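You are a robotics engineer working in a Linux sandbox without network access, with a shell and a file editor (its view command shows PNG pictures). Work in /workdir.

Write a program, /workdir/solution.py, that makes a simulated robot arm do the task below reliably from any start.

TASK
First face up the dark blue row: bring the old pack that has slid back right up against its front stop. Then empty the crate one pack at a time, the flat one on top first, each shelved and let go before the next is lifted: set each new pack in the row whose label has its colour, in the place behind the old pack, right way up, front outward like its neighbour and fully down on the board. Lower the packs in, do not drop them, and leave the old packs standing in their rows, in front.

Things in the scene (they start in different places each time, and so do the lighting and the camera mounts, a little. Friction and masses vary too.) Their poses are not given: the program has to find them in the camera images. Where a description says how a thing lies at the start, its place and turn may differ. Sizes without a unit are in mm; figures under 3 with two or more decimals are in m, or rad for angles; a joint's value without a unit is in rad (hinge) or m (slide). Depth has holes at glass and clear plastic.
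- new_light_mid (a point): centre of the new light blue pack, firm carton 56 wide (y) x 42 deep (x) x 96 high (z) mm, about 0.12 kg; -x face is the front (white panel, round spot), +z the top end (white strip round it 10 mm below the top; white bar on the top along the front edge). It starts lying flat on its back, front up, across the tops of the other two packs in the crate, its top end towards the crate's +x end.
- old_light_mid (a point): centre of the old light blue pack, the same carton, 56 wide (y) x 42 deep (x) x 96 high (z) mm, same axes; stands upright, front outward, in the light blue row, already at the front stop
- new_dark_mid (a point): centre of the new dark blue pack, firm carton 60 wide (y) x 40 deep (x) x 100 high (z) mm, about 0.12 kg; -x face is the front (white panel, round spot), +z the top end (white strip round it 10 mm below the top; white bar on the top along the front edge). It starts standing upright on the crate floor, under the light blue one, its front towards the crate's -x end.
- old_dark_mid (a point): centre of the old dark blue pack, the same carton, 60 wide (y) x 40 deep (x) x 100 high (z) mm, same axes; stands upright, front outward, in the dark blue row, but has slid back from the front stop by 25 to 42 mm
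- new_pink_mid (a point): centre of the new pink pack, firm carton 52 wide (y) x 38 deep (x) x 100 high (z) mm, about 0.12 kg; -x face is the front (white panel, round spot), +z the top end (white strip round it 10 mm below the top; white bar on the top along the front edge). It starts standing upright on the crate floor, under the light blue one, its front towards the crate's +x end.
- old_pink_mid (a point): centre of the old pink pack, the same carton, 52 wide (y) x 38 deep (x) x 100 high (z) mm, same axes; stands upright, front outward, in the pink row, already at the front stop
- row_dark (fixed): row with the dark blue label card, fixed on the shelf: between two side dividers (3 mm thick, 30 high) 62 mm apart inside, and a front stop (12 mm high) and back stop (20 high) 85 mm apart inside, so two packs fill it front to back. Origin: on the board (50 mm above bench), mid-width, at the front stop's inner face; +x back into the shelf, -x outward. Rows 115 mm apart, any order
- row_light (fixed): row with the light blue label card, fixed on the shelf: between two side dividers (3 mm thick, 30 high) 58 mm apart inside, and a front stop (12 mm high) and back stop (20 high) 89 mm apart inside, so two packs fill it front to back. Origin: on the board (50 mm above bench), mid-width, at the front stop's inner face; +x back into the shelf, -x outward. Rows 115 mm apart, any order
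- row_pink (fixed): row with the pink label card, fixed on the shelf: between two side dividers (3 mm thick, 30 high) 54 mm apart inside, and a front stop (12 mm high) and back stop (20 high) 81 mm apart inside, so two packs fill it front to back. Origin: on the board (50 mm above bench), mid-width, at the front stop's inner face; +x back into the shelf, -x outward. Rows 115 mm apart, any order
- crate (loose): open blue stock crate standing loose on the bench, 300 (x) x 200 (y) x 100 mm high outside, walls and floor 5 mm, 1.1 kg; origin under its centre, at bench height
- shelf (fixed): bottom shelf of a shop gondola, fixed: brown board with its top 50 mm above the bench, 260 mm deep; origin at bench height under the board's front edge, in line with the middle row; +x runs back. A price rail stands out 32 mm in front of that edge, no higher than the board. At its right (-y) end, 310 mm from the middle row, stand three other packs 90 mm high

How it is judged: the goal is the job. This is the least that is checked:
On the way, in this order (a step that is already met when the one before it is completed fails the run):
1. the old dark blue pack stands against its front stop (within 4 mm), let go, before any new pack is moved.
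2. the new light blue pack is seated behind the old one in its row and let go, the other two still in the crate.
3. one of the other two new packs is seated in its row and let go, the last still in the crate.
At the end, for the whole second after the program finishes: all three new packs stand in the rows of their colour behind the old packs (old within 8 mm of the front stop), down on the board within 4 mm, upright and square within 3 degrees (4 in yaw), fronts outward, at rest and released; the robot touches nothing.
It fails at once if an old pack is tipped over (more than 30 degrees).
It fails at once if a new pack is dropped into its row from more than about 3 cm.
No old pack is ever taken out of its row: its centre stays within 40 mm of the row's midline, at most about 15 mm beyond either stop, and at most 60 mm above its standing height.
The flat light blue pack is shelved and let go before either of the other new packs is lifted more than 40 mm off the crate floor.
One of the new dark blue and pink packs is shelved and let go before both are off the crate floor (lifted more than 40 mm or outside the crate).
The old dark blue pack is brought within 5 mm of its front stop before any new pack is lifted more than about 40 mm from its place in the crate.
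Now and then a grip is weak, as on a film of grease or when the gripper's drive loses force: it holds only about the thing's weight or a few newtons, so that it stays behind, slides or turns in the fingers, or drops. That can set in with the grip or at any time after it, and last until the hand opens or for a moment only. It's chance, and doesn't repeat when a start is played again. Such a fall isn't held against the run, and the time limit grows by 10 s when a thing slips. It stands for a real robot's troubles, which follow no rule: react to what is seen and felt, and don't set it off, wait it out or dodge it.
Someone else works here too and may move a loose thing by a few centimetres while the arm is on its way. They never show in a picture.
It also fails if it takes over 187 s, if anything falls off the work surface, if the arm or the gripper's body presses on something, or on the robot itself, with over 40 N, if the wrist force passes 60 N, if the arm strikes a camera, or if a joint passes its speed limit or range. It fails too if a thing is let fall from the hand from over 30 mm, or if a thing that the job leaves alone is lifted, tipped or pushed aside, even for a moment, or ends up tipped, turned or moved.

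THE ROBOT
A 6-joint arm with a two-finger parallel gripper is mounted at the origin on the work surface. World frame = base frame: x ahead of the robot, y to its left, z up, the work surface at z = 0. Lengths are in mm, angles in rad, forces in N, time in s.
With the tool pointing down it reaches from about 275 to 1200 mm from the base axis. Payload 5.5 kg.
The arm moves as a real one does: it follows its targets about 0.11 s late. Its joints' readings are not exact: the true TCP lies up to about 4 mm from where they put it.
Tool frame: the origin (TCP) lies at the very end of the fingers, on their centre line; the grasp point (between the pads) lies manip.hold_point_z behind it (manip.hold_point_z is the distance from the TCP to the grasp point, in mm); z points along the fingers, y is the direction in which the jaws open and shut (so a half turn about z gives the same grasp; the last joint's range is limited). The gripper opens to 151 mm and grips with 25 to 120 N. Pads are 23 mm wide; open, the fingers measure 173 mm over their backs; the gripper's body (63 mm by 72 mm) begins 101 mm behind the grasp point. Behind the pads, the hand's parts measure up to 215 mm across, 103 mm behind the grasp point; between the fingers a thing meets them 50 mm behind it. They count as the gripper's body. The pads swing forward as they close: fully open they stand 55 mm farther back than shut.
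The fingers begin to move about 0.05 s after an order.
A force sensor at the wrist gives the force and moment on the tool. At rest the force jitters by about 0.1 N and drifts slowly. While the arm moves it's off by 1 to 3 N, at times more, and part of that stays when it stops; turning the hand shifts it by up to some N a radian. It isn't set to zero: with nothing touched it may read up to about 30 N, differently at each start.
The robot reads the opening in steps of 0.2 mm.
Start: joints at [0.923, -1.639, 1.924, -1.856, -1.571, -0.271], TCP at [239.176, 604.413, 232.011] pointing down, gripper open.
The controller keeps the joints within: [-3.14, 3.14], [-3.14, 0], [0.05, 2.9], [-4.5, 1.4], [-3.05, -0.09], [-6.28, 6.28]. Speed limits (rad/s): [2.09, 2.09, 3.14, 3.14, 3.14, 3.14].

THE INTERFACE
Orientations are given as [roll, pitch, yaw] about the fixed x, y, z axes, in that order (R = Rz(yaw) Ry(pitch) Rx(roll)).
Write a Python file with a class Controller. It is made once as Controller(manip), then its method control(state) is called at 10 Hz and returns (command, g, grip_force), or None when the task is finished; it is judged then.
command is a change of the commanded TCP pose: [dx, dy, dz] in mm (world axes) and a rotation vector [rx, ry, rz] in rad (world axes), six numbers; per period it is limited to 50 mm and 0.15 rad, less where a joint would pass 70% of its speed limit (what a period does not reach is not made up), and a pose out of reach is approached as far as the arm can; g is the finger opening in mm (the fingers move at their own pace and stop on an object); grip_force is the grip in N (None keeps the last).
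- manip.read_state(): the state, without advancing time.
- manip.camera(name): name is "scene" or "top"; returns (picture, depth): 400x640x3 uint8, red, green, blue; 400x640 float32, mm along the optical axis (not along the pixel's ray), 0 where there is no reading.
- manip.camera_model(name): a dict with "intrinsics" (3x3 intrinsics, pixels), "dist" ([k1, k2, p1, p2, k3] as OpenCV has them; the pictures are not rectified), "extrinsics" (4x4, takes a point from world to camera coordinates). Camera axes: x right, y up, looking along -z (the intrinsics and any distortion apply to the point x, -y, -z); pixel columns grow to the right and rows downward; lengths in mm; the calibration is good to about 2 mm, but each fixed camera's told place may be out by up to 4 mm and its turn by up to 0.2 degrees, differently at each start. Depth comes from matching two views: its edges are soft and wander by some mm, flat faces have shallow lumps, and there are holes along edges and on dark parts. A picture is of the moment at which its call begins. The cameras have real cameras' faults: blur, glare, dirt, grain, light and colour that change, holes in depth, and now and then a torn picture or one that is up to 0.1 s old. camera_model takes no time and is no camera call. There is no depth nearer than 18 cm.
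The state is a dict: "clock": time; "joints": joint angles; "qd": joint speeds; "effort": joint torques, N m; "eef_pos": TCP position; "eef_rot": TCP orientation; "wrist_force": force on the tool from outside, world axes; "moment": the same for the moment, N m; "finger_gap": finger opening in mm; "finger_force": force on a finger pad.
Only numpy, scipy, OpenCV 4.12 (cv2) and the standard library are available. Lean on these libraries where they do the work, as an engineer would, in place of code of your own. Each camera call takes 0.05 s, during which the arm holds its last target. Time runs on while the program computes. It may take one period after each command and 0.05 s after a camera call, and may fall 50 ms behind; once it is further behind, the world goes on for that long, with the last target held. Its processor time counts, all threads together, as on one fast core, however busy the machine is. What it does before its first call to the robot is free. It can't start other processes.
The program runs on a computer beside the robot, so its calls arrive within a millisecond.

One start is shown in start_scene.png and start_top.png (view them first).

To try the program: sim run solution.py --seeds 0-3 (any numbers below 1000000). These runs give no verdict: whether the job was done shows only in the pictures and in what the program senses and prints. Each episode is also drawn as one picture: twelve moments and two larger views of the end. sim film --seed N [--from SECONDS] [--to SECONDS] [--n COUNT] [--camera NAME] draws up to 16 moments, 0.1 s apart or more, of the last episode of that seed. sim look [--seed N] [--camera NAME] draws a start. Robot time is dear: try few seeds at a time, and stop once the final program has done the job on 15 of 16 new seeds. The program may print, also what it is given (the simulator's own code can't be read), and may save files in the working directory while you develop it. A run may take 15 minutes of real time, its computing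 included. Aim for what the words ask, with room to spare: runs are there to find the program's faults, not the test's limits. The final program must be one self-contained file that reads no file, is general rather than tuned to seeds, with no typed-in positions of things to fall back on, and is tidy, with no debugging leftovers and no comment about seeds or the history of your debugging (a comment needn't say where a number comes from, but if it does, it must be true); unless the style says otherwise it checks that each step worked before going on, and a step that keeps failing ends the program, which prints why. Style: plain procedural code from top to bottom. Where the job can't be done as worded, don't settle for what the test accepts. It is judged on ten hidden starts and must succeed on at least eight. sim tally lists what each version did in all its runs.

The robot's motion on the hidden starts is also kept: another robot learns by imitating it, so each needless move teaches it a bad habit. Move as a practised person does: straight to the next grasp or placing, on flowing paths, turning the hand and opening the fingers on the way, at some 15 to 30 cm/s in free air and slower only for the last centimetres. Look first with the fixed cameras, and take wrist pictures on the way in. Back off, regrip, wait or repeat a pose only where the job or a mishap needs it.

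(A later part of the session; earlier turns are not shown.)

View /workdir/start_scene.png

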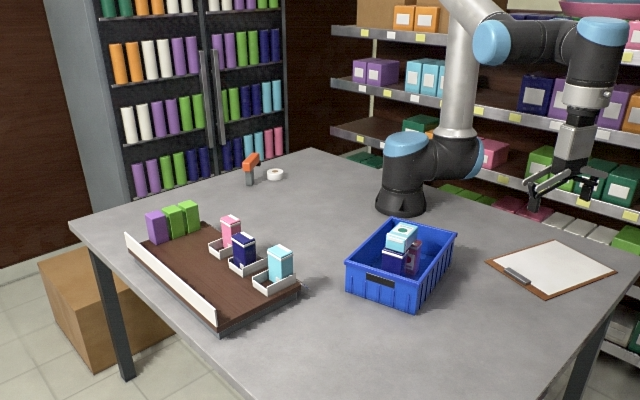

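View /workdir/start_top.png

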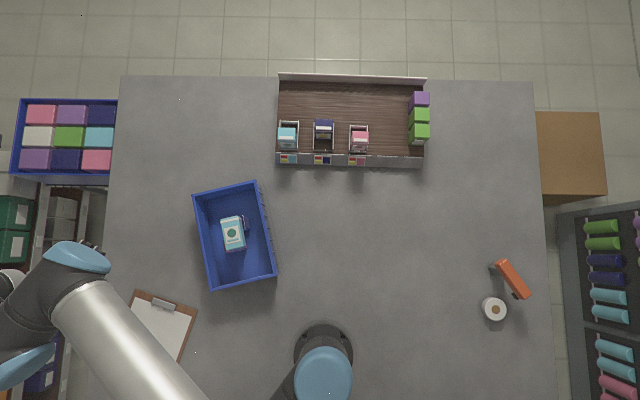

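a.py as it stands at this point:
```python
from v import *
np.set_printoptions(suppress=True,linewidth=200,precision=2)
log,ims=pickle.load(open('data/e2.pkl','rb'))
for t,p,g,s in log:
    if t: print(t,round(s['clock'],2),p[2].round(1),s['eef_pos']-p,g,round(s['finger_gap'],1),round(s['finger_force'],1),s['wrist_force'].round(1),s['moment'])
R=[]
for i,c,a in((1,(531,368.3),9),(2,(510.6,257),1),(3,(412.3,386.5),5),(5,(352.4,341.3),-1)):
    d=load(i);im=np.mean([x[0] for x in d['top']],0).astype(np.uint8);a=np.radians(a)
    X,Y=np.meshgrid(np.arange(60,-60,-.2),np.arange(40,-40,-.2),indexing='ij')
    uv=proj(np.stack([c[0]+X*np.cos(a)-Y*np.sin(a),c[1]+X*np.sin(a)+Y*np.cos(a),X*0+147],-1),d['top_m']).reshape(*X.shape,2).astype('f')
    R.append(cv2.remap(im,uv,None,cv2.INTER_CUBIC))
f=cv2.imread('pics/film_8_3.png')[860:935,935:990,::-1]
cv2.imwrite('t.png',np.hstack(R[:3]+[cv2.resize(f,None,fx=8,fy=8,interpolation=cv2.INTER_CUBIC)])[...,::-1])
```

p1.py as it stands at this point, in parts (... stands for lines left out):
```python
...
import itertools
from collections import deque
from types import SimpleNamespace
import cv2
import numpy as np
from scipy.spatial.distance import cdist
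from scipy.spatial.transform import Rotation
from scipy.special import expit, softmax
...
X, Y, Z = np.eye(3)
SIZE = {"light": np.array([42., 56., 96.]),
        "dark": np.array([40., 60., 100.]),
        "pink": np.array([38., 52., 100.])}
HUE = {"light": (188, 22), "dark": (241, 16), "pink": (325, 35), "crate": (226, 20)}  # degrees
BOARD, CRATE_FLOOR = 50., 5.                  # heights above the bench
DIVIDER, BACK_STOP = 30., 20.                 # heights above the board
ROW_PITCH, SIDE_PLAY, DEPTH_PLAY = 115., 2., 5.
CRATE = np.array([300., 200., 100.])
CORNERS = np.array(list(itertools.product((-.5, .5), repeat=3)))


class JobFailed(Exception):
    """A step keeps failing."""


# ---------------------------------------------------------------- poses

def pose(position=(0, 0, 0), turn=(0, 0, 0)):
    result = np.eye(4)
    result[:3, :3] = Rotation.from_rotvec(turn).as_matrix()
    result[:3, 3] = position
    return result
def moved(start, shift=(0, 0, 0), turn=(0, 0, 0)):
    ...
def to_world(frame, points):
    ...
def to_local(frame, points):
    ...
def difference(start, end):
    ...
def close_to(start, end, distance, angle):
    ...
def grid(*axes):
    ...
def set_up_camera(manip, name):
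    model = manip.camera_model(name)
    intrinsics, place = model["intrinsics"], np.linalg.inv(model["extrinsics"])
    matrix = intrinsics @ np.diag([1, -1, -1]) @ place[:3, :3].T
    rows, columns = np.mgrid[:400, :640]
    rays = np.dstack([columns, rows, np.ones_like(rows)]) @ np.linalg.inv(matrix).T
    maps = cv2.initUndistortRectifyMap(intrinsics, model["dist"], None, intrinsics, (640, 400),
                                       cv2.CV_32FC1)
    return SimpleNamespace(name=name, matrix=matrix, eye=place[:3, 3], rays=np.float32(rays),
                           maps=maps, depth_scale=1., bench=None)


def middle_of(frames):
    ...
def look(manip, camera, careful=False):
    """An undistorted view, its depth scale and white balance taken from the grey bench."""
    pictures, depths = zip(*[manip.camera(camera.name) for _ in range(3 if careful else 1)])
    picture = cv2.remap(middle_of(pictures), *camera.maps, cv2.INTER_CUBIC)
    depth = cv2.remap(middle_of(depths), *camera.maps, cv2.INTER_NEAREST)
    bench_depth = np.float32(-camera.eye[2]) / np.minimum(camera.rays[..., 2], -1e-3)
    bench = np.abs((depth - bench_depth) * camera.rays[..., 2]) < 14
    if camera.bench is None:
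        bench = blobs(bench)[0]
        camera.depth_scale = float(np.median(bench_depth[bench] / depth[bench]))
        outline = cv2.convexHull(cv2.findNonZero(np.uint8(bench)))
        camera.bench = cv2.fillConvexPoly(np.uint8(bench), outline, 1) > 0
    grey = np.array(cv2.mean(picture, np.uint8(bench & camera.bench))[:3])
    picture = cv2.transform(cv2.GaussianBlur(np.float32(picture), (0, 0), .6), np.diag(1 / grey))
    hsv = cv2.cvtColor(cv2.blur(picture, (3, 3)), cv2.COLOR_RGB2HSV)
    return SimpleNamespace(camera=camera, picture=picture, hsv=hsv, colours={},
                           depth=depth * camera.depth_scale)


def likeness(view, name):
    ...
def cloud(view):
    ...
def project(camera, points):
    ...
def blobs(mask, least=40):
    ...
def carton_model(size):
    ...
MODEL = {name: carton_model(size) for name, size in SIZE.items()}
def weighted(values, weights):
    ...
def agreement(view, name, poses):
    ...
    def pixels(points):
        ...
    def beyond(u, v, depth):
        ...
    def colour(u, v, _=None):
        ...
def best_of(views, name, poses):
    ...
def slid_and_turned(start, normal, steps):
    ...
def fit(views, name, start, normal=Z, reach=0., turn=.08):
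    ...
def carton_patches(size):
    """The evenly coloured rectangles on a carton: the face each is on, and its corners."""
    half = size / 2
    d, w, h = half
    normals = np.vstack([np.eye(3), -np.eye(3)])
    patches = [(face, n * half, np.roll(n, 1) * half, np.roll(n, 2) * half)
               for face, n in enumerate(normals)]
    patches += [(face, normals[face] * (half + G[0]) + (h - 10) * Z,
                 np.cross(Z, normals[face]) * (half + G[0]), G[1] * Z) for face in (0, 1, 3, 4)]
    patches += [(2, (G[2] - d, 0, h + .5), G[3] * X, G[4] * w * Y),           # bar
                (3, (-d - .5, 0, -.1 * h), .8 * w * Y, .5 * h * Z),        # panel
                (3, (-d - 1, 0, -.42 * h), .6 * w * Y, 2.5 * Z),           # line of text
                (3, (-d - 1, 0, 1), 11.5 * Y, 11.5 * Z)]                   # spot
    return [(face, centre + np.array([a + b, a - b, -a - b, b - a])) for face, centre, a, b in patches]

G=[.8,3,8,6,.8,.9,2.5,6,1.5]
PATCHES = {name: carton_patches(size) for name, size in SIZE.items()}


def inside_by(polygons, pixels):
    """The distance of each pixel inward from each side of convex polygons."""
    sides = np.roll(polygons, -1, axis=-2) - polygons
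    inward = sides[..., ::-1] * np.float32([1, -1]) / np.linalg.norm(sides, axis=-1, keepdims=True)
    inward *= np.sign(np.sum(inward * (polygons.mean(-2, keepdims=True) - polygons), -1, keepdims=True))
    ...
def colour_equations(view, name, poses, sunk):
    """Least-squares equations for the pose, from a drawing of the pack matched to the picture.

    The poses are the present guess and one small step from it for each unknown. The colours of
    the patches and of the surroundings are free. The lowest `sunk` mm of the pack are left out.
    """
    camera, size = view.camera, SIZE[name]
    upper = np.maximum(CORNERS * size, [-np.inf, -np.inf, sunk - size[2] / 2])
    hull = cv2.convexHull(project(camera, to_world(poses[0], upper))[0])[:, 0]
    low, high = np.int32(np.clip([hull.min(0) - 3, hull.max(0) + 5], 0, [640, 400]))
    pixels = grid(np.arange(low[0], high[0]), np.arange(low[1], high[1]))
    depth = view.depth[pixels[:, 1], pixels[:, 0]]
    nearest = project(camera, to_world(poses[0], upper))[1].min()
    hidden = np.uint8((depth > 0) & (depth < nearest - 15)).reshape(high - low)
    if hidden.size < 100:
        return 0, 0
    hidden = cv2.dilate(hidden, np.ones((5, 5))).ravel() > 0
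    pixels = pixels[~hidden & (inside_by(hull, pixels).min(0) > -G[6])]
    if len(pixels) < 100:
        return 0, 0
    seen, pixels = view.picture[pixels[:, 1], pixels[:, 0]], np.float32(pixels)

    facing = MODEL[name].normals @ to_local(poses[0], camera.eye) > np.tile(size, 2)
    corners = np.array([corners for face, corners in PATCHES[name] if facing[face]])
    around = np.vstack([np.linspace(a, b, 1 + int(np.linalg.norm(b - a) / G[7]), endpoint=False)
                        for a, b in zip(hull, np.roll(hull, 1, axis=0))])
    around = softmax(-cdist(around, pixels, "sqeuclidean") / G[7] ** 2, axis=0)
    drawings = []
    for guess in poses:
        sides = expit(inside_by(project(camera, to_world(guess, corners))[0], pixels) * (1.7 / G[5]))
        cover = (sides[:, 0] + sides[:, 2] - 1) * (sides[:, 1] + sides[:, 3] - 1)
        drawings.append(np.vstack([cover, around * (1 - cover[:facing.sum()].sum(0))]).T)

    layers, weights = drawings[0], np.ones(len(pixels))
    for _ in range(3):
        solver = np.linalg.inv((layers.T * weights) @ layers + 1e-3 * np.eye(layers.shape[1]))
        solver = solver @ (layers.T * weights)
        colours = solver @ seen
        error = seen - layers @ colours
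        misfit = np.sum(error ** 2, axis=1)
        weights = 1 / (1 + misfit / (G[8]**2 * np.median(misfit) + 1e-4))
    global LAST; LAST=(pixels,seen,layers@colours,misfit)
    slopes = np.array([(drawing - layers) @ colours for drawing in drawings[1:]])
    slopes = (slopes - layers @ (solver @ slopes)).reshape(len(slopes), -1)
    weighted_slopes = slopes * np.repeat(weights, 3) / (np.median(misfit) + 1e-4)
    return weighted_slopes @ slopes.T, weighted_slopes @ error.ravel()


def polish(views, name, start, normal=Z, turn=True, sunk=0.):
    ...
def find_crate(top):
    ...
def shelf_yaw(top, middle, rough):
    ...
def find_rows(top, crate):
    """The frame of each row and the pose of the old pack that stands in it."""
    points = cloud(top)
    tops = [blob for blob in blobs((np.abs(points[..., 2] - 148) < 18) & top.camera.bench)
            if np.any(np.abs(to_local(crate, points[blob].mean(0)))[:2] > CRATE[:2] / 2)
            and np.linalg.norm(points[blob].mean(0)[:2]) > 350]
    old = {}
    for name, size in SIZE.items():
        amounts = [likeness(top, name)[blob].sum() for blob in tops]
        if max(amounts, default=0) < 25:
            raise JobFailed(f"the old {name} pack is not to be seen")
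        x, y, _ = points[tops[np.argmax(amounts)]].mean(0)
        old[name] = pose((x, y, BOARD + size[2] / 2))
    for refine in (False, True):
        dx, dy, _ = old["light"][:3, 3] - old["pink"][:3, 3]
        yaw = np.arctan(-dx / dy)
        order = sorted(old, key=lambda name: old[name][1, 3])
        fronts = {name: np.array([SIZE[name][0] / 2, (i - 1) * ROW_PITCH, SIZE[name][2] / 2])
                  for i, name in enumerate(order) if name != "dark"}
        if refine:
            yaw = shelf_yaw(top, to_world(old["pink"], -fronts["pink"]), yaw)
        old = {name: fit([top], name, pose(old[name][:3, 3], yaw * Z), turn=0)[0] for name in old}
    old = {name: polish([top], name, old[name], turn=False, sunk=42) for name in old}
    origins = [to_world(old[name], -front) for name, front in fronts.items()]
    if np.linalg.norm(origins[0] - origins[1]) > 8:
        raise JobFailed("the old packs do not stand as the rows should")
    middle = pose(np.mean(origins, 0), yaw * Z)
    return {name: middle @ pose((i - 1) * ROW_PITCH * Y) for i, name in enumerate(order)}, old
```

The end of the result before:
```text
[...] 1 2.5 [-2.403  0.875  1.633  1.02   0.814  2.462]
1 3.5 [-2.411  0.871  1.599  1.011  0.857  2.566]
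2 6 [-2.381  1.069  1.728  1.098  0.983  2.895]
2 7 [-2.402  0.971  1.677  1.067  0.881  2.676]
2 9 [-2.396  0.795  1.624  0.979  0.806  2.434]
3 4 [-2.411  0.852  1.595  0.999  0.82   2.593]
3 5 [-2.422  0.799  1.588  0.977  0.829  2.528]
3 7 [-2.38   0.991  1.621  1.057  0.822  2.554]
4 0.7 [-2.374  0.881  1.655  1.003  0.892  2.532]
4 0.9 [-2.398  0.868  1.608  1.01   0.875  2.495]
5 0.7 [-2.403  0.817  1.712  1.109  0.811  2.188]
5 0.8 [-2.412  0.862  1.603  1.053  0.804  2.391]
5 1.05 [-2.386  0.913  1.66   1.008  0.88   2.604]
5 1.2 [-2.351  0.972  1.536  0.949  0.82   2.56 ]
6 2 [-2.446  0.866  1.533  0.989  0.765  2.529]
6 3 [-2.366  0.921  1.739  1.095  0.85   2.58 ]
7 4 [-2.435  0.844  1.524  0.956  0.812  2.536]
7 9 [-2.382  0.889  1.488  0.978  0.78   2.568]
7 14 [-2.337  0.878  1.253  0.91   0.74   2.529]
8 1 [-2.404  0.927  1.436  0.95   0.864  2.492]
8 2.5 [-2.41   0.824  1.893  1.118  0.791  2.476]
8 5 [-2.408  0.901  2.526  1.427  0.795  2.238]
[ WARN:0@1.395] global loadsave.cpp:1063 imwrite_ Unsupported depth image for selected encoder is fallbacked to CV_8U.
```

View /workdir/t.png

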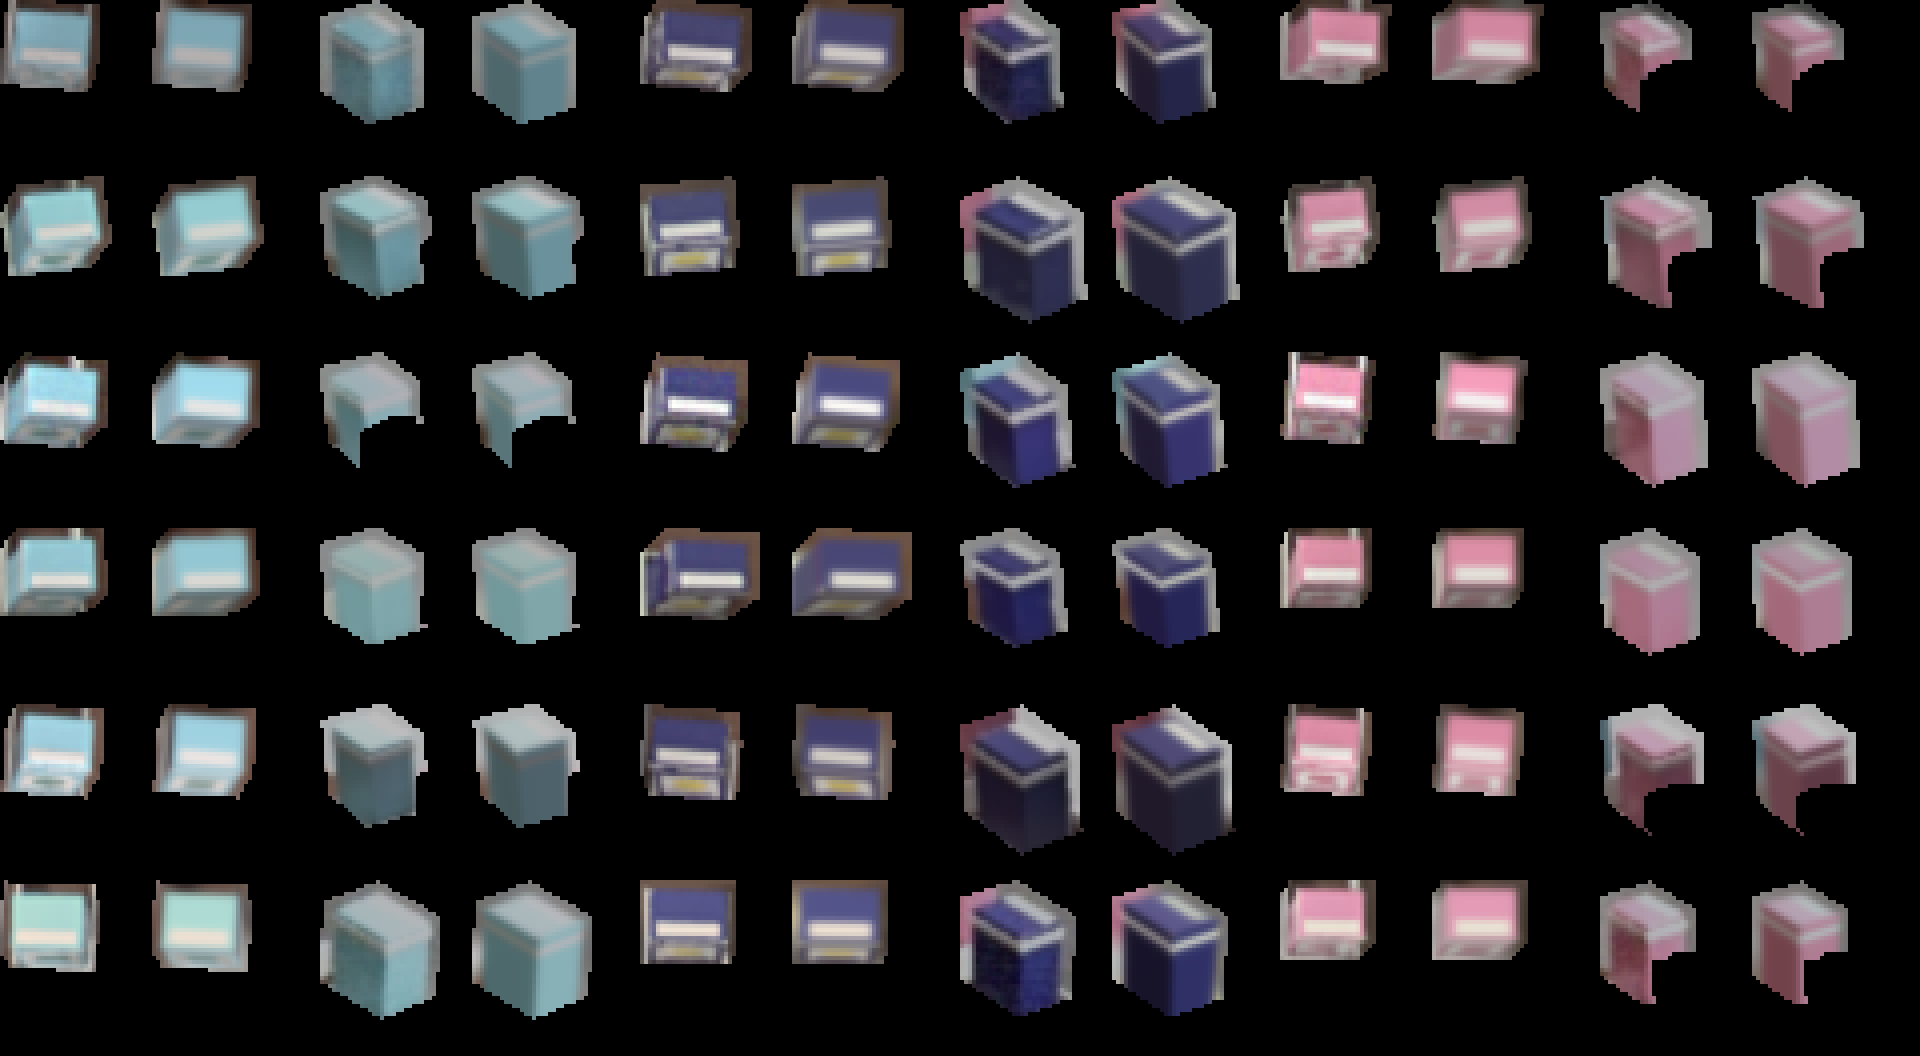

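```bash
cd /workdir; python3 - <<'E'
s=open('p1.py').read()
s=s.replace("    global LAST; LAST=(pixels,seen,layers@colours,misfit)\n","").replace("\nG=[.8,3,8,6,.8,.9,2.5,6,1.5]\n","\n\n")
s=s.replace('''and its corners."""
    half = size / 2
''','''and its corners."""
    half = size / 2 - .4                      # the edges are rounded
''').replace("(h - 10) * Z,\n","(h - 9.6) * Z,\n").replace("G[8]**2","2.25")
for k,v in enumerate(['.5','3.3','8','5','.82','.85','2.3','11']): s=s.replace(f'G[{k}]',v)
s=s.replace("> np.tile(size, 2)","> np.tile(size / 2, 2)")
s=s.replace('''        bench = blobs(bench)[0]
        camera.depth_scale = float(np.median(bench_depth[bench] / depth[bench]))
        outline = cv2.convexHull(cv2.findNonZero(np.uint8(bench)))
        camera.bench = cv2.fillConvexPoly(np.uint8(bench), outline, 1) > 0
    grey = np.array(cv2.mean(picture, np.uint8(bench & camera.bench))[:3])
''','''        outline = cv2.convexHull(cv2.findNonZero(np.uint8(blobs(bench)[0])))
        camera.bench = cv2.fillConvexPoly(np.zeros(bench.shape, np.uint8), outline, 1) > 0
    bench &= camera.bench
    depth *= np.median(bench_depth[bench][::20] / depth[bench][::20])
    grey = np.array(cv2.mean(picture, np.uint8(bench))[:3])
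''').replace("depth_scale=1., ","").replace("colours={},\n                           depth=depth * camera.depth_scale)","depth=depth, colours={})")
s+='''
def place_in_row(job, name, behind):
    """The pose of a pack at the front stop, or in the middle of the room behind that place."""
    depth, _, height = SIZE[name]
    return job.rows[name] @ pose((depth / 2 + behind * (depth + DEPTH_PLAY / 2), 0, height / 2))


def within(frame, size, points, margin=0.):
    return np.all(np.abs(to_local(frame, points)) < size / 2 + margin, axis=-1)


def crate_margin(job, points):
    """How far points are inside the crate's outline, seen from above."""
    return np.min(CRATE[:2] / 2 - np.abs(to_local(job.crate, points)[..., :2]), axis=-1)


def survey(job):
    """Find the crate, the rows and the old packs, and line the scene camera up with the top one."""
    top, scene = look(job.manip, job.top, True), look(job.manip, job.scene, True)
    job.crate = find_crate(top)
    if job.crate is None:
        raise Mishap("the crate is not to be seen")
    job.rows, job.old = find_rows(top, job.crate)
    errors = []
    for name, standing in job.old.items():
        seen, _ = fit([scene], name, standing, reach=24, turn=0)
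        error, _ = difference(polish([scene], name, seen, turn=False, sunk=42), standing)
        ray = standing[:3, 3] - job.scene.eye
        errors.append(error - ray * (error @ ray) / (ray @ ray))
    job.scene.eye = job.scene.eye + np.mean(errors, 0)
    note('scene err', np.array(errors).ravel())
    points = cloud(top)[top.camera.bench][::3]
    job.clutter = points[(points[:, 2] > 20) & (points[:, 2] < 180) & (crate_margin(job, points) < -25)]
    for name in SIZE:
        job.clutter = job.clutter[~within(job.old[name], SIZE[name], job.clutter, 15)]


def find_new_pack(job, name, top, scene):
    """The pose of a new pack, wherever and however it lies; None if it is not clearly seen."""
    crate = find_crate(top)
    job.crate = job.crate if crate is None else crate
    points, size = cloud(top), SIZE[name]
    raised = (points[..., 2] > 22) & (points[..., 2] < 215) & top.camera.bench
    mask = raised & (likeness(top, name) > .5)
    on_wall = (np.abs(crate_margin(job, points[mask])) < 16) & (points[mask][:, 2] < 112)
    mask[mask] = ~on_wall & ~within(job.old[name], size, points[mask], 5)
    guesses = []
    for blob in blobs(cv2.dilate(np.uint8(mask), np.ones((3, 3))), least=70)[:3]:
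        seen = points[blob & mask]
        height = np.percentile(seen[:, 2], 75, method="nearest")
        x, y, _ = seen[np.abs(seen[:, 2] - height) < 12].mean(0)
        floors = np.array([CRATE_FLOOR, CRATE_FLOOR + SIZE["dark"][2]]
                          if crate_margin(job, np.array([x, y, 0])) > 0 else [0, BOARD])
        for thickness, lying in zip(size, (np.pi / 2 * Y, np.pi / 2 * X, 0 * Z)):
            floor = max(height - thickness, floors[0])
            floor = next((known for known in floors if abs(known - floor) < 9), floor)
            steps = grid([-8, 0, 8], [-8, 0, 8], np.linspace(0, np.pi, 12, endpoint=False))
            start = pose((x, y, floor + thickness / 2), lying)
            guesses.append(fit([top], name, best_of([top], name, slid_and_turned(start, Z, steps))[0]))
        if max(score for _, score in guesses) > CLEARLY_SEEN:
            break
    if not guesses:
        return None
    best = max(score for _, score in guesses)
    flipped = [fit([top], name, found @ pose(turn=np.pi * axis))
               for found, score in guesses if score > best - .08 for axis in (0 * X, X, Y, Z)]
    sides = [best_of([scene], name, slid_and_turned(found, Z, grid([-4, 0, 4], [-4, 0, 4], [0])))[1]
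             for found, _ in flipped]
    found, score = flipped[np.argmax([score + side / 2 for (_, score), side in zip(flipped, sides)])]
    note('find', name, np.array([g[1] for g in guesses]), np.array([g[1] for g in flipped]), np.array(sides))
    if score < .6:
        leaning = found
        for axis in (1, 0, 2, 1, 0, 2):
            leaning, _ = fit([top, scene], name, leaning, leaning[:3, axis], turn=.15)
        gain = best_of([top, scene], name, leaning[None])[1] - fit([top, scene], name, found)[1]
        note('lean', gain, difference(found, leaning))
        if gain > .04 and np.abs(leaning[2, :3]).max() < np.cos(.12):
            found, score = best_of([top], name, leaning[None])
    if score < CLEARLY_SEEN:
        return None
    found = polish([top], name, found, sunk=42 * (found[2, 2] > .9))
    others = points[raised]
    job.contents = others[(crate_margin(job, others) > 20) & ~within(found, size, others, 14)
                          & (others[:, 2] > lowest(name, found) + 15)]
    note('found', found[:3, 3], found[:3, 0], found[:3, 2], score)
    return found


def lowest(name, place):
    return to_world(place, CORNERS * SIZE[name])[:, 2].min()


def look_past_fingers(job, careful=False):
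    """A scene view in which the finger on the camera's side is marked as being in the way."""
    view, hand, gap = look(job.manip, job.scene, careful), hand_pose(job.state), job.state["finger_gap"]
    side = np.sign(to_local(hand, job.scene.eye)[1])
    finger = CORNERS * [27, 10, 70] + [0, side * (gap / 2 + 6), -35 - pad_setback(gap)]
    outline = cv2.convexHull(project(job.scene, to_world(hand, finger))[0])
    cv2.fillConvexPoly(view.depth, np.int32(outline.round()), 1.)
    return view


def measure_hold(job, name, hold):
    """The pose of the held pack in the tool frame: between the pads it can only slide and turn."""
    view, hand = look_past_fingers(job, True), hand_pose(job.state)
    jaws, pivot = hand[:3, 1], pose(-grasp_setback(job, job.state["finger_gap"]) * Z)
    square, score = fit([view], name, hand @ hold, jaws, reach=24, turn=0)
    swung = np.array([hand @ pivot @ pose(turn=angle * Y) @ np.linalg.inv(pivot) @ hold
                      for angle in np.linspace(-2, 2, 27)])
    swung = np.vstack([swung @ pose((x, 0, z)) for x in (-8, 0, 8) for z in (0, -12, -24)])
    turned, turned_score = fit([view], name, best_of([view], name, swung)[0], jaws)
    turned = polish([view], name, turned if turned_score > score + .02 else square, jaws)
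    note('hold', name, score, turned_score, 'turn deg', np.degrees(difference(square, turned)[1] @ jaws))
    if close_to(square, turned, 10, .04):
        turned = polish([view], name, square, jaws, turn=False)
    note('   shift', difference(hand @ hold, turned)[0])
    return np.linalg.inv(hand) @ turned if max(score, turned_score) > .15 else None


def seen_in_row(job, name, scene, expected, reach):
    """Where along its row the scene camera shows a standing pack."""
    across = job.rows[name][:3, 1]
    seen, score = fit([scene], name, expected, across, reach=reach, turn=0)
    seen = polish([scene], name, seen, across, turn=False, sunk=42)
    note('in row', name, to_local(expected, seen[:3, 3]), score)
    return seen if score > .08 else None


# ---------------------------------------------------------------- choosing grasps and places

def pad_setback(gap):
    """How far the fingertips stand behind the TCP at an opening."""
    return 80 - np.sqrt(80 ** 2 - (gap / 2) ** 2)


def grasp_setback(job, gap):
    return job.manip.hold_point_z + pad_setback(gap)


def grasp_pose(job, point, approach, jaws, width):
    """The tool pose that grips a width at a point, the way round that takes the lesser turn."""
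    grasp = pose(point + approach * grasp_setback(job, width))
    grasp[:3, :3] = np.c_[np.cross(jaws, approach), jaws, approach]
    return min((grasp, grasp @ pose(turn=np.pi * Z)),
               key=lambda option: np.linalg.norm(difference(job.goal, option)[1]))


def obstacles(job):
    """Points on all that the hand has to keep clear of."""
    box = grid(*[np.linspace(-.5, .5, n) for n in (31, 21, 4)])
    walls = box[np.abs(box[:, :2]).max(1) == .5]
    packs = [to_world(job.old[name], walls[::5] * SIZE[name]) for name in SIZE]
    packs += [to_world(place_in_row(job, name, True), walls[::5] * SIZE[name]) for name in job.shelved]
    return np.vstack([job.clutter, job.contents, to_world(job.crate, (walls + Z / 2) * CRATE), *packs])


def hand_hits(hand, gap, points):
    """The number of points inside the pads, the finger links, the gripper's body and the wrist."""
    tip = pad_setback(gap)
    x, y, z = to_local(hand, points).T
    parts = [(12, gap / 2 + 12, tip, tip + 50), (22, gap / 2 + 34, tip + 50, 150),
             (45, 50, 120, 290), (80, 80, 290, 470)]
    return sum(np.count_nonzero((np.abs(x) < thick) & (np.abs(y) < wide) & (-z > near) & (-z < far))
               for thick, wide, near, far in parts)


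def reachable(hand):
    wrist = to_world(hand, -WRIST * Z)
    return 340 < np.hypot(*wrist[:2]) < 1150 and hand[2, 2] < -np.cos(MAX_TILT + .05)


def fits_row(job, name, hold):
    """Whether a pack so held can be lowered into its row, the hand clear of the old pack."""
    hand = place_in_row(job, name, True) @ np.linalg.inv(hold)
    old = grid(np.linspace(-.5, .5, 9), [0], np.linspace(0, .5, 9)) * SIZE[name]
    return (abs(hold[1, 1]) > .9 and reachable(hand) and hand[2, 2] < -.55
            and hand[2, 3] > BOARD + DIVIDER + 8
            and not hand_hits(hand, SIZE[name][1], to_world(place_in_row(job, name, False), old - 5 * X)))


def choose_grasp(job, name, place, points):
    """The free grasp that comes most nearly from the pack's top end, as (cost, tool pose, width)."""
    size, options = SIZE[name], []
    for axis in (1, 0):
        jaws = place[:3, axis]
        if abs(jaws[2]) > .65:
            continue
        down = jaws * jaws[2] - Z
        for tilt in np.linspace(-MAX_TILT, MAX_TILT, 15):
            approach = Rotation.from_rotvec(tilt * jaws).apply(down / np.linalg.norm(down))
            from_top = -approach @ place[:3, 2]
            end = np.sign(from_top) * (abs(from_top) > .3)
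            point = to_world(place, end * (size[2] / 2 - GRASP_DEPTH) * Z)
            pad_drop = job.manip.hold_point_z * np.cos(tilt) + 11.5 * abs(np.sin(tilt))
            point[2] = max(point[2], lowest(name, place) + pad_drop + 4)
            grasp = grasp_pose(job, point, approach, jaws, size[axis])
            hits = hand_hits(grasp, size[axis] + FINGER_ROOM, points) if reachable(grasp) else np.inf
            if hits <= 5:
                regrasp = not fits_row(job, name, np.linalg.inv(grasp) @ place)
                options.append((np.arccos(np.clip(from_top, -1, 1)) + regrasp, grasp, size[axis]))
    return min(options, key=lambda option: option[0], default=(np.inf, None, None))


def choose_rest(job, name, hold):
    """A pose on free bench in which to put a badly held pack, so as to get a better grasp."""
    points = obstacles(job)
    spots = grid(np.arange(300, 760, 20.), np.arange(-300, 500, 20.), [0])
    spots = spots[np.linalg.norm(spots, axis=1) > 420]
    room = cdist(spots[:, :2], points[::4, :2]).min(1)
    spot = spots[np.argmax(np.minimum(room, 130) - .08 * np.linalg.norm(spots - job.goal[:3, 3], axis=1))]
    options = []
    for lying in np.pi / 2 * np.array([0 * Z, Y, -Y, X, -X]):
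        for yaw in np.linspace(0, 2 * np.pi, 8, endpoint=False):
            place = moved(pose(spot, lying), turn=yaw * Z)
            place[2, 3] -= lowest(name, place)
            hand = place @ np.linalg.inv(hold)
            gap = job.held + FINGER_ROOM
            pads = to_world(hand, grid([-12, 12], [0], [-pad_setback(job.held)]))
            if reachable(hand) and pads[:, 2].min() > 1 and hand_hits(hand, gap, points) <= 5:
                cost = choose_grasp(job, name, place, points)[0]
                options.append((cost + .1 * np.linalg.norm(difference(job.goal, hand)[1]), place))
        if min((cost for cost, _ in options), default=np.inf) < 1:
            break
    if not options:
        raise JobFailed(f"there is no way to put the {name} pack down for a better grasp")
    return min(options, key=lambda option: option[0])[1]


# ---------------------------------------------------------------- moving and feeling
# From here on, functions that take time are generators: each yield is one control period.

def hand_pose(state):
    return pose(state["eef_pos"], Rotation.from_euler("xyz", state["eef_rot"]).as_rotvec())


def tick(job, goal=None, smooth=True):
    """Command the running mean of the last goals, which rounds corners, starts and stops."""
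    job.goal = job.goal if goal is None else goal
    job.trail.extend([job.goal] * (1 if smooth else job.trail.maxlen))
    shift, turn = np.mean([difference(job.sent, past) for past in job.trail], axis=0)
    job.sent = moved(job.sent, shift, turn)
    yield np.r_[shift, turn], job.opening, job.grip
    if job.held and job.state["finger_gap"] < job.held - 5:
        job.held, job.opening = 0., job.held + FINGER_ROOM
        raise Mishap("the pack has slipped out of the fingers")


def nudge(job, shift):
    yield from tick(job, moved(job.sent, shift), smooth=False)


def settle(job, extra=0):
    for _ in range(job.trail.maxlen - 1 + extra):
        yield from tick(job)


def follow(job, path, turn, speed):
    """Run along a line of points at an even speed while turning; stop if the hand meets anything."""
    start, force = job.goal, job.state["wrist_force"]
    run = np.r_[0, np.cumsum(np.linalg.norm(np.diff(path, axis=0), axis=1))]
    count = int(max(run[-1] / speed, np.linalg.norm(turn) / TURN_SPEED) / PERIOD) + 1
    for share in np.arange(1, count + 1) / count:
        point = np.array([np.interp(share * run[-1], run, column) for column in path.T])
        yield from tick(job, moved(start, point - start[:3, 3], share * turn))
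        push = job.state["wrist_force"] - force
        if np.linalg.norm(push) > 18:
            yield from tick(job, moved(hand_pose(job.state), push / 10), smooth=False)
            raise Mishap("the hand has met something")


def line(job, target, speed):
    path = np.array([job.goal[:3, 3], target[:3, 3]])
    yield from follow(job, path, difference(job.goal, target)[1], speed)


def arc(job, target, leave=40 * Z, arrive=40 * Z):
    """Swing through free air, setting off along `leave` and coming in against `arrive`."""
    start, end = job.goal[:3, 3], target[:3, 3]
    s = np.linspace(0, 1, 50)[:, None]
    path = ((1 - s) ** 3 * start + 3 * (1 - s) ** 2 * s * (start + leave)
            + 3 * (1 - s) * s ** 2 * (end + arrive) + s ** 3 * end)
    turn = difference(job.goal, target)[1]
    if abs(turn[2]) > 1 and abs(job.state["joints"][5] - turn[2]) > 5:      # last joint's range
        unwound = moved(job.goal, leave, -np.sign(turn[2]) * 3 * Z)
        yield from line(job, unwound, FAST)
        path, turn = path + (1 - s) * leave, difference(unwound, target)[1]
    yield from follow(job, path, turn, FAST)


def rise(job, height):
    """Go straight up until the TCP is at the height."""
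    if job.goal[2, 3] < height:
        yield from line(job, moved(job.goal, (height - job.goal[2, 3]) * Z), BRISK)


def wrench(job):
    return np.r_[job.state["wrist_force"], 1000 * job.state["moment"]]


def felt(job, zero, point):
    """The force at a point. Its level part is taken from the moment, which is the steadier."""
    _, _, fz, mx, my, _ = wrench(job) - zero
    x, y, z = point - to_world(job.sent, -WRIST * Z)
    return np.array([(my + x * fz) / z, (y * fz - mx) / z, fz])


def close_fingers(job, width):
    job.opening, job.grip = width - 20, FIRM
    for _ in range(10):
        before = job.state["finger_gap"]
        yield from tick(job)
        gap = job.state["finger_gap"]
        if gap < width + 4 and (before - gap < .3 or job.state["finger_force"] > FIRM / 2):
            break
    note('grip', job.state["finger_gap"] - width, job.state["finger_force"])
    if abs(job.state["finger_gap"] - width) > 4:
        yield from let_go(job, max(width, job.state["finger_gap"]))
        raise Mishap("the fingers have not closed on the pack's sides")
    job.held = width


def let_go(job, width):
    job.held, job.opening = 0., width + FINGER_ROOM
    for _ in range(10):
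        yield from tick(job)
        if job.state["finger_gap"] > width + 3:
            return
    raise JobFailed("the fingers do not open")


# ---------------------------------------------------------------- facing up

def grip_in_row(job, zero, across, width):
    """Close on a pack that stands between dividers, giving way to the pad that touches first."""
    while job.opening > width:
        job.opening -= 4
        push = felt(job, zero, job.sent[:3, 3]) @ across
        yield from nudge(job, across * np.clip(2 * push, -2, 2) * (abs(push) > .25))
    yield from close_fingers(job, width)


def feel_row_middle(job, zero, row):
    """Touch both dividers with the held pack; returns the row's midline as an offset from `row`."""
    across, touches = row[:3, 1], []
    first = -1 if felt(job, zero, job.sent[:3, 3]) @ across > 0 else 1
    for side in (first, -first):
        for _ in range(25):
            push = -side * felt(job, zero, job.sent[:3, 3] - 25 * Z) @ across
            if push > 1.5:
                break
            yield from nudge(job, side * across * (.6 - min(push, 0) / 15))
        else:
            raise Mishap("the dividers cannot be felt")
        touches.append(to_local(row, job.state["eef_pos"])[1] - side * push / 45)
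    note('touch', np.array(touches), abs(touches[0] - touches[1]), job.state["finger_gap"])
    if abs(touches[0] - touches[1]) > SIDE_PLAY + 1.5:
        raise Mishap("the old pack is loose in the fingers")
    return np.mean(touches)


def pull_to_stop(job, zero, row, way):
    """Draw the held pack along the midline until it resists; returns how far it came."""
    start = to_local(row, job.sent[:3, 3])[0]
    for count in itertools.count(1):
        x, y, _ = to_local(row, job.sent[:3, 3])
        left = way - (start - x)
        yield from nudge(job, row[:3, :3] @ [-np.clip((left - 2) / 2, .8, min(1.5 * count, 5)), -y, 0])
        drag, rub, _ = felt(job, zero, job.sent[:3, 3] - 40 * Z) @ row[:3, :3]
        if drag > (.4 if left > 6 else 1.5) + abs(rub) or left < -6:
            note('pull', way, left, drag, rub)
            return start - to_local(row, job.state["eef_pos"])[0]


def face_up(job):
    """Bring the old dark pack to its front stop, and learn by touch where the rows are."""
    _, width, height = SIZE["dark"]
    across = job.rows["dark"][:3, 1]

    def grasp():
        return grasp_pose(job, to_world(job.old["dark"], (height / 2 - 30) * Z), -Z, across, width)

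    job.opening = width + FINGER_ROOM
    if not close_to(job.goal, grasp(), 60, .1):
        yield from arc(job, moved(grasp(), 95 * Z), leave=0 * Z)
        yield from line(job, moved(grasp(), 55 * Z), BRISK)
        seen = seen_in_row(job, "dark", look(job.manip, job.scene), job.old["dark"], 40)
        if seen is not None and not close_to(seen, job.old["dark"], 6, 1):
            job.old["dark"] = job.old["dark"] @ pose(to_local(job.old["dark"], seen[:3, 3]) * X)
    yield from line(job, grasp(), NEAR)
    job.opening = width + 18
    yield from settle(job, 1)
    zero = wrench(job)
    yield from grip_in_row(job, zero, across, width)
    yield from nudge(job, 2.5 * Z)
    correction = across * (yield from feel_row_middle(job, zero, job.rows["dark"]))
    for frames in (job.rows, job.old):
        frames.update({name: moved(frame, correction) for name, frame in frames.items()})
    job.top.eye, job.scene.eye = job.top.eye + correction, job.scene.eye + correction

    front = place_in_row(job, "dark", False)
    way = to_local(front, job.old["dark"][:3, 3])[0]
    came = yield from pull_to_stop(job, zero, job.rows["dark"], way)
    yield from nudge(job, job.state["eef_pos"] - job.sent[:3, 3] - 2 * Z)
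    yield from let_go(job, width)
    expected = front @ pose((way - came) * X)
    seen = seen_in_row(job, "dark", look_past_fingers(job), expected, 24)
    left = to_local(front, (expected if seen is None else seen)[:3, 3])[0]
    if left > 3 or way - came > 3:
        job.old["dark"] = front @ pose(left * X)
        raise Mishap(f"the old dark pack is still {left:.0f} mm from its stop")
    job.old["dark"] = front


# ---------------------------------------------------------------- shelving

def locate(job, name, disturbed):
    """Find a new pack; the arm steps aside only if it hides the pack from the top camera."""
    if disturbed:
        yield from rise(job, CLEAR)
        yield from settle(job, 4)
    away = -.7 if job.goal[1, 3] > -50 else .7
    aside = moved(pose(turn=away * Z) @ job.goal, 30 * Z)
    for viewpoint in (None, None, aside, job.home):
        if viewpoint is not None:
            yield from arc(job, viewpoint)
            yield from settle(job)
        top, scene = look(job.manip, job.top, True), look(job.manip, job.scene)
        yield from rise(job, CLEAR)
        place = find_new_pack(job, name, top, scene)
        if place is not None:
            return place
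        yield from settle(job)
    raise JobFailed(f"the new {name} pack is not to be seen")


def look_again(job, name, place, cameras):
    """The pack's pose as the hand comes in: a new one if someone has moved it."""
    views = [look(job.manip, camera) for camera in cameras]
    _, stayed = fit(views, name, place)
    seen, score = fit(views, name, place, reach=56)
    note('again', name, difference(place, seen), stayed, score)
    if close_to(place, seen, 9, .15) or score < max(.12, stayed - .01):
        return place
    return polish(views, name, seen)


def pick(job, name, place):
    """Grip a pack and lift it clear; returns its pose in the tool frame."""
    _, grasp, width = choose_grasp(job, name, place, obstacles(job))
    if grasp is None:
        raise JobFailed(f"the hand cannot get at the {name} pack")
    hold, job.opening = np.linalg.inv(grasp) @ place, width + FINGER_ROOM
    back = (Z - grasp[:3, 2]) / np.linalg.norm(Z - grasp[:3, 2])
    above = moved(grasp, 100 * back)
    above[2, 3] = max(above[2, 3], CRATE[2] + 70)
    yield from arc(job, above, arrive=60 * Z)
    yield from line(job, moved(grasp, 55 * back), BRISK)
    seen = look_again(job, name, place, [job.scene, job.top] if grasp[2, 2] > -.8 else [job.scene])
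    if seen is not place:
        print(f"the {name} pack has been moved")
        yield from tick(job, job.sent, smooth=False)
        grasp = seen @ np.linalg.inv(hold)
        yield from line(job, moved(grasp, 70 * back), NEAR)
    yield from line(job, grasp, NEAR)
    yield from settle(job)
    yield from close_fingers(job, width)
    edge = CRATE[2] if crate_margin(job, seen[:3, 3]) > 0 else BOARD + SIZE["dark"][2]
    yield from rise(job, grasp[2, 3] + max(60, edge + 20 - lowest(name, seen)))
    return hold


def carry(job, name, hold, hover):
    """Bring the held pack to a pose in the air; returns the hold as seen there, or None."""
    yield from arc(job, hover @ np.linalg.inv(hold), leave=80 * Z, arrive=30 * Z)
    job.grip = GENTLE
    yield from settle(job, 1)
    return measure_hold(job, name, hold)


def caught_side(job, zero, foot, across):
    """The side, 1 or -1, on which the pack's foot stands on a divider."""
    for _ in range(5):
        if (wrench(job) - zero)[2] > 9:
            break
        yield from nudge(job, -.3 * Z)
    loads = []
    for _ in range(2):
        yield from tick(job)
        loads.append(wrench(job) - zero)
    force, moment = np.mean(loads, 0).reshape(2, 3)
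    moment -= np.cross(foot - to_world(job.sent, -WRIST * Z), force)
    note('caught', force, np.cross(Z, moment) / force[2])
    return np.sign(np.cross(Z, moment) @ across)


def lower_into_row(job, name, hold):
    """Lower the pack behind the old one by feel, until it stands on the board."""
    seat = place_in_row(job, name, True)
    seated, (back, across, _) = seat @ np.linalg.inv(hold), seat[:3, :3].T
    yield from line(job, moved(seated, 3 * back + (SIZE[name][2] + 10) * Z), BRISK)
    yield from line(job, moved(seated, 3 * back + (DIVIDER + 25) * Z), BRISK)
    yield from line(job, moved(seated, (DIVIDER + 4) * Z), NEAR)
    yield from settle(job)
    yield from nudge(job, -CREEP * PERIOD * Z)
    zero, catches, last_side, sidestep = wrench(job), 0, 0, 1.2
    while True:
        foot = to_world(job.sent @ hold, -SIZE[name][2] / 2 * Z)
        height = job.state["eef_pos"][2] - seated[2, 3]
        push = felt(job, zero, foot)
        note('  low', round(height, 1), to_local(pose(seated[:3, 3]), job.sent[:3, 3])[:2], push, quiet=True)
        if push[2] < min(2 + np.hypot(*push[:2]), 10):
            if height < -7:
                raise Mishap("the pack does not meet the board")
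            speed = 3 * CREEP if 6 < foot[2] - BOARD < BACK_STOP - 3 else CREEP
            give = np.clip(push / 8, -.5, .5) * (np.abs(push) > .4)
            yield from nudge(job, [give[0], give[1], -speed * PERIOD])
            continue
        yield from nudge(job, CREEP * PERIOD * Z)
        note('contact', height, push)
        if height < 6:
            return
        catches += 1
        if catches > 7 or not BACK_STOP - 5 < height < DIVIDER + 5:
            raise Mishap("the pack will not go down into its row")
        if height > (DIVIDER + BACK_STOP) / 2:
            side = yield from caught_side(job, zero, foot, across)
            sidestep = max(sidestep / 2, .4) if side == -last_side else sidestep
            aside, last_side = -side * sidestep * across, side
        else:
            aside = -1.5 * back
        yield from nudge(job, (seated[2, 3] + height + 1 - job.sent[2, 3]) * Z)
        yield from nudge(job, aside)
        yield from tick(job)


def put_down(job, name, hold):
    """Stand or lay the held pack on the bench."""
    rest = choose_rest(job, name, hold)
    note('rest', rest[:3, 3], rest[:3, 0], rest[:3, 2])
    seen = yield from carry(job, name, hold, moved(rest, 150 * Z))
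    if seen is not None and reachable(rest @ np.linalg.inv(seen)):
        hold = seen
    yield from line(job, moved(rest, 8 * Z) @ np.linalg.inv(hold), BRISK)
    yield from settle(job, 2)
    zero = wrench(job)
    for _ in range(40):
        yield from nudge(job, -.6 * Z)
        if (wrench(job) - zero)[2] > 2:
            break
    yield from nudge(job, .6 * Z)
    yield from let_go(job, job.held)


def shelve(job, name, disturbed):
    """One try at taking a new pack from where it is to its place in the row."""
    seat = place_in_row(job, name, True)
    place = yield from locate(job, name, disturbed)
    if close_to(place, seat, 7, .1):
        return
    hold = yield from pick(job, name, place)
    hover = seat @ pose((4, 0, SIZE[name][2] + 28))
    for _ in range(4):
        if not fits_row(job, name, hold):
            break
        if np.linalg.norm(difference(job.goal @ hold, hover)[0][:2]) > 40:
            seen = yield from carry(job, name, hold, hover)
        else:
            yield from line(job, hover @ np.linalg.inv(hold), BRISK)
            yield from settle(job, 1)
            seen = measure_hold(job, name, hold)
        if seen is None:
            continue
        steady, hold = close_to(seen, hold, 20, .01), seen
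        if not steady:
            print(f"the {name} pack has shifted in the fingers")
            continue
        try:
            yield from lower_into_row(job, name, hold)
        except Mishap as mishap:
            if not job.held:
                raise
            print(mishap)
            continue
        yield from let_go(job, job.held)
        seen = seen_in_row(job, name, look_past_fingers(job), seat, 0)
        if seen is None or not close_to(seen, seat, 6, 1):
            raise Mishap("the pack is not seen seated in its row")
        return
    yield from put_down(job, name, hold)
    raise Mishap("the pack needs a better grasp")


# ---------------------------------------------------------------- the job

def keep_trying(job, what, step):
    """Run step(is_a_retry) until it ends without a mishap."""
    for attempt in range(TRIES):
        try:
            yield from step(attempt > 0) or ()
            return
        except Mishap as mishap:
            print(f"{what}: {mishap}")
            if job.held:
                yield from let_go(job, job.held)
    raise JobFailed(f"{what} has failed {TRIES} times")


def restock(job):
    try:
        yield from keep_trying(job, "looking", lambda _: survey(job))
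        yield from keep_trying(job, "facing up", lambda _: face_up(job))
        for name in ("light", "pink", "dark"):
            yield from keep_trying(job, f"shelving {name}", lambda again: shelve(job, name, again))
            job.shelved.append(name)
        yield from rise(job, CLEAR)
        print("all three packs are shelved")
    except (JobFailed, Mishap) as failure:
        print(f"stopped: {failure}")
    job.held = 0.
    yield from settle(job, 1)


class Controller:
    def __init__(self, manip):
        state = manip.read_state()
        home = hand_pose(state)
        self.job = SimpleNamespace(
            manip=manip, state=state, top=set_up_camera(manip, "top"),
            scene=set_up_camera(manip, "scene"), home=home, goal=home, sent=home,
            trail=deque([home] * 4, maxlen=4), opening=state["finger_gap"], grip=FIRM, held=0.,
            crate=None, rows={}, old={}, shelved=[], clutter=None, contents=None)
        self.commands = restock(self.job)

    def control(self, state):
        self.job.state = state
        return next(self.commands, None)
'''
s=s.replace('''

class JobFailed(Exception):
    """A step keeps failing."""
''','''CLEARLY_SEEN = .4                             # least score of a fit that is acted on

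PERIOD = .1
FAST, BRISK, NEAR, CREEP = 280., 190., 110., 11.      # mm/s
TURN_SPEED = 1.25                             # rad/s
FIRM, GENTLE = 45., 25.                       # grips: to square a pack in the pads, to lower it
WRIST = 395.                                  # from the TCP back to where moments are measured
MAX_TILT = np.radians(70)                     # of the hand from straight down
GRASP_DEPTH = 18.                             # of the grasp point from a pack's end
FINGER_ROOM = 30.                             # opening beyond a pack's width
CLEAR = 175.                                  # TCP height at which the fingers clear shelved packs
TRIES = 6


class Mishap(Exception):
    """A step has gone wrong and can be tried again."""


class JobFailed(Exception):
    """The job cannot go on."""
''').replace('raise JobFailed(f"the old {name}','raise Mishap(f"the old {name}').replace('raise JobFailed("the old packs do','raise Mishap("the old packs do')
open('work.py','w').write(s)
E
cat > tail.py <<'E'

import pickle, time, builtins
np.set_printoptions(suppress=True, linewidth=200, precision=2)
_C = Controller
DBG = SimpleNamespace(log=[], ims=[], notes=[], job=None)
def note(*a, quiet=False):
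    t = f"{DBG.job.state['clock']:.1f} " + ' '.join(f'{x:.2f}' if isinstance(x, (float, np.floating)) else str(x) for x in a)
    DBG.notes.append(t)
    if not quiet: builtins.print(t)
def print(*a): note('>>>>', *a)
class Spy:
    def __init__(s, m): s.m = m; s.hold_point_z = m.hold_point_z; s.read_state = m.read_state; s.camera_model = m.camera_model
    def camera(s, n):
        r = s.m.camera(n); DBG.ims.append((n, DBG.job.state, r, getattr(DBG.job, n).eye.copy())); return r
class Controller(_C):
    def __init__(s, m):
        super().__init__(Spy(m)); DBG.job = s.job; s.id = f'{abs(s.job.top.eye[0]) * 1000:.0f}'; note('id', s.id)
    def control(s, st):
        t = time.process_time(); c = super().control(st); t = time.process_time() - t
        DBG.log.append((st, s.job.sent, s.job.opening, t))
        if t > .15: note('cpu', t)
        if c is None:
            pickle.dump((DBG.log, DBG.ims, DBG.notes, {n: s.job.manip.camera_model(n) for n in ('top', 'scene')}, s.job.rows), open(f'data/r{s.id}.pkl', 'wb'))
        return c
E
cat > mk.sh <<'E'
cat work.py tail.py > dev.py; grep -v '^ *note(' work.py > solution.py
E
sh mk.sh; df -h . | tail -1; sim run dev.py --seeds 3
```

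```text
/dev/vda        252G  1.9G   80G   3% /
seed 3: ran (47.08 s, 0.28 s of it while the program computed)
  peaks (forces smoothed over 0.04 s; joint_speed as a share of its limit): {'wrist_N': 19.11, 'joint_speed': 0.51}
  printed:
    0.0 id 319909
    0.0 scene err [ 0.18 -0.39  0.47 -0.14  0.05  0.07 -0.22  0.25 -0.14]
    0.0 cpu 0.26
    4.4 in row dark [ 0.49 -0.    0.05] 0.45
    6.1 grip -0.73 46.97
    6.7 touch [-0.4  -2.44] 2.04 59.27
    8.4 pull 33.91 -2.61 4.34 0.21
    8.6 in row dark [0.95 0.   0.57] 0.31
    9.3 find light [0.78 0.52 0.35] [0.78 0.62 0.53 0.7 ] [0.44 0.39 0.33 0.28]
    9.3 found [414.3  388.12 126.  ] [ 0.  0. -1.] [0.99 0.16 0.  ] 0.78
    12.3 again light (array([-0.75,  0.25,  0.  ]), array([0.  , 0.  , 0.02])) 0.28 0.28
    13.5 grip -0.79 47.83
    16.7 hold light 0.52 0.52 turn deg 1.29
    16.7    shift [2.93 0.05 0.98]
    20.4 contact 0.21 [-1.17  0.6   8.38]
    20.5 in row light [-1.25 -0.   -1.68] 0.33
    21.1 find pink [-0.09  0.02  0.01  0.21  0.02  0.51] [0.51 0.43 0.43 0.38] [0.46 0.32 0.31 0.37]
    21.1 lean 0.01 (array([ 0.04, -0.25, -0.75]), array([0.02, 0.  , 0.  ]))
    21.1 found [446.6  389.99  55.  ] [-0.99 -0.14  0.  ] [0. 0. 1.] 0.51
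    21.1 cpu 0.17
    23.9 again pink (array([-2.,  0.,  0.]), array([0.  , 0.  , 0.09])) 0.47 0.47
    25.1 grip -0.85 47.43
    28.7 hold pink 0.44 0.44 turn deg -2.03
    28.7    shift [ 0.71  0.   -0.5 ]
    31.4 contact 19.28 [-2.71  0.72 16.93]
    33.0 contact -0.35 [-1.58  0.8  11.23]
    33.1 in row pink [-2.46 -0.   -1.34] 0.35
    33.7 find dark [0.08 0.19 0.58] [0.58 0.38 0.38 0.35] [0.6  0.4  0.37 0.46]
    33.7 lean 0.03 (array([ 0.37,  1.22, -2.22]), array([ 0.03, -0.03,  0.07]))
    33.7 found [384.66 371.78  55.  ] [1.   0.06 0.  ] [0. 0. 1.] 0.58
    33.7 cpu 0.16
    36.1 again dark (array([2., 2., 0.]), array([0.  , 0.  , 0.02])) 0.64 0.64
    37.3 grip -0.97 48.46
    41.2 hold dark 0.52 0.52 turn deg -0.69
    41.2    shift [6.08 0.1  1.28]
    44.8 contact 1.49 [-2.31  2.77 14.56]
    44.9 in row dark [-1.65 -0.    0.59] 0.33
    45.3 >>>> all three packs are shelved
seed 3 drawn, picture: /workdir/pics/film_10_3.png
1 run
```

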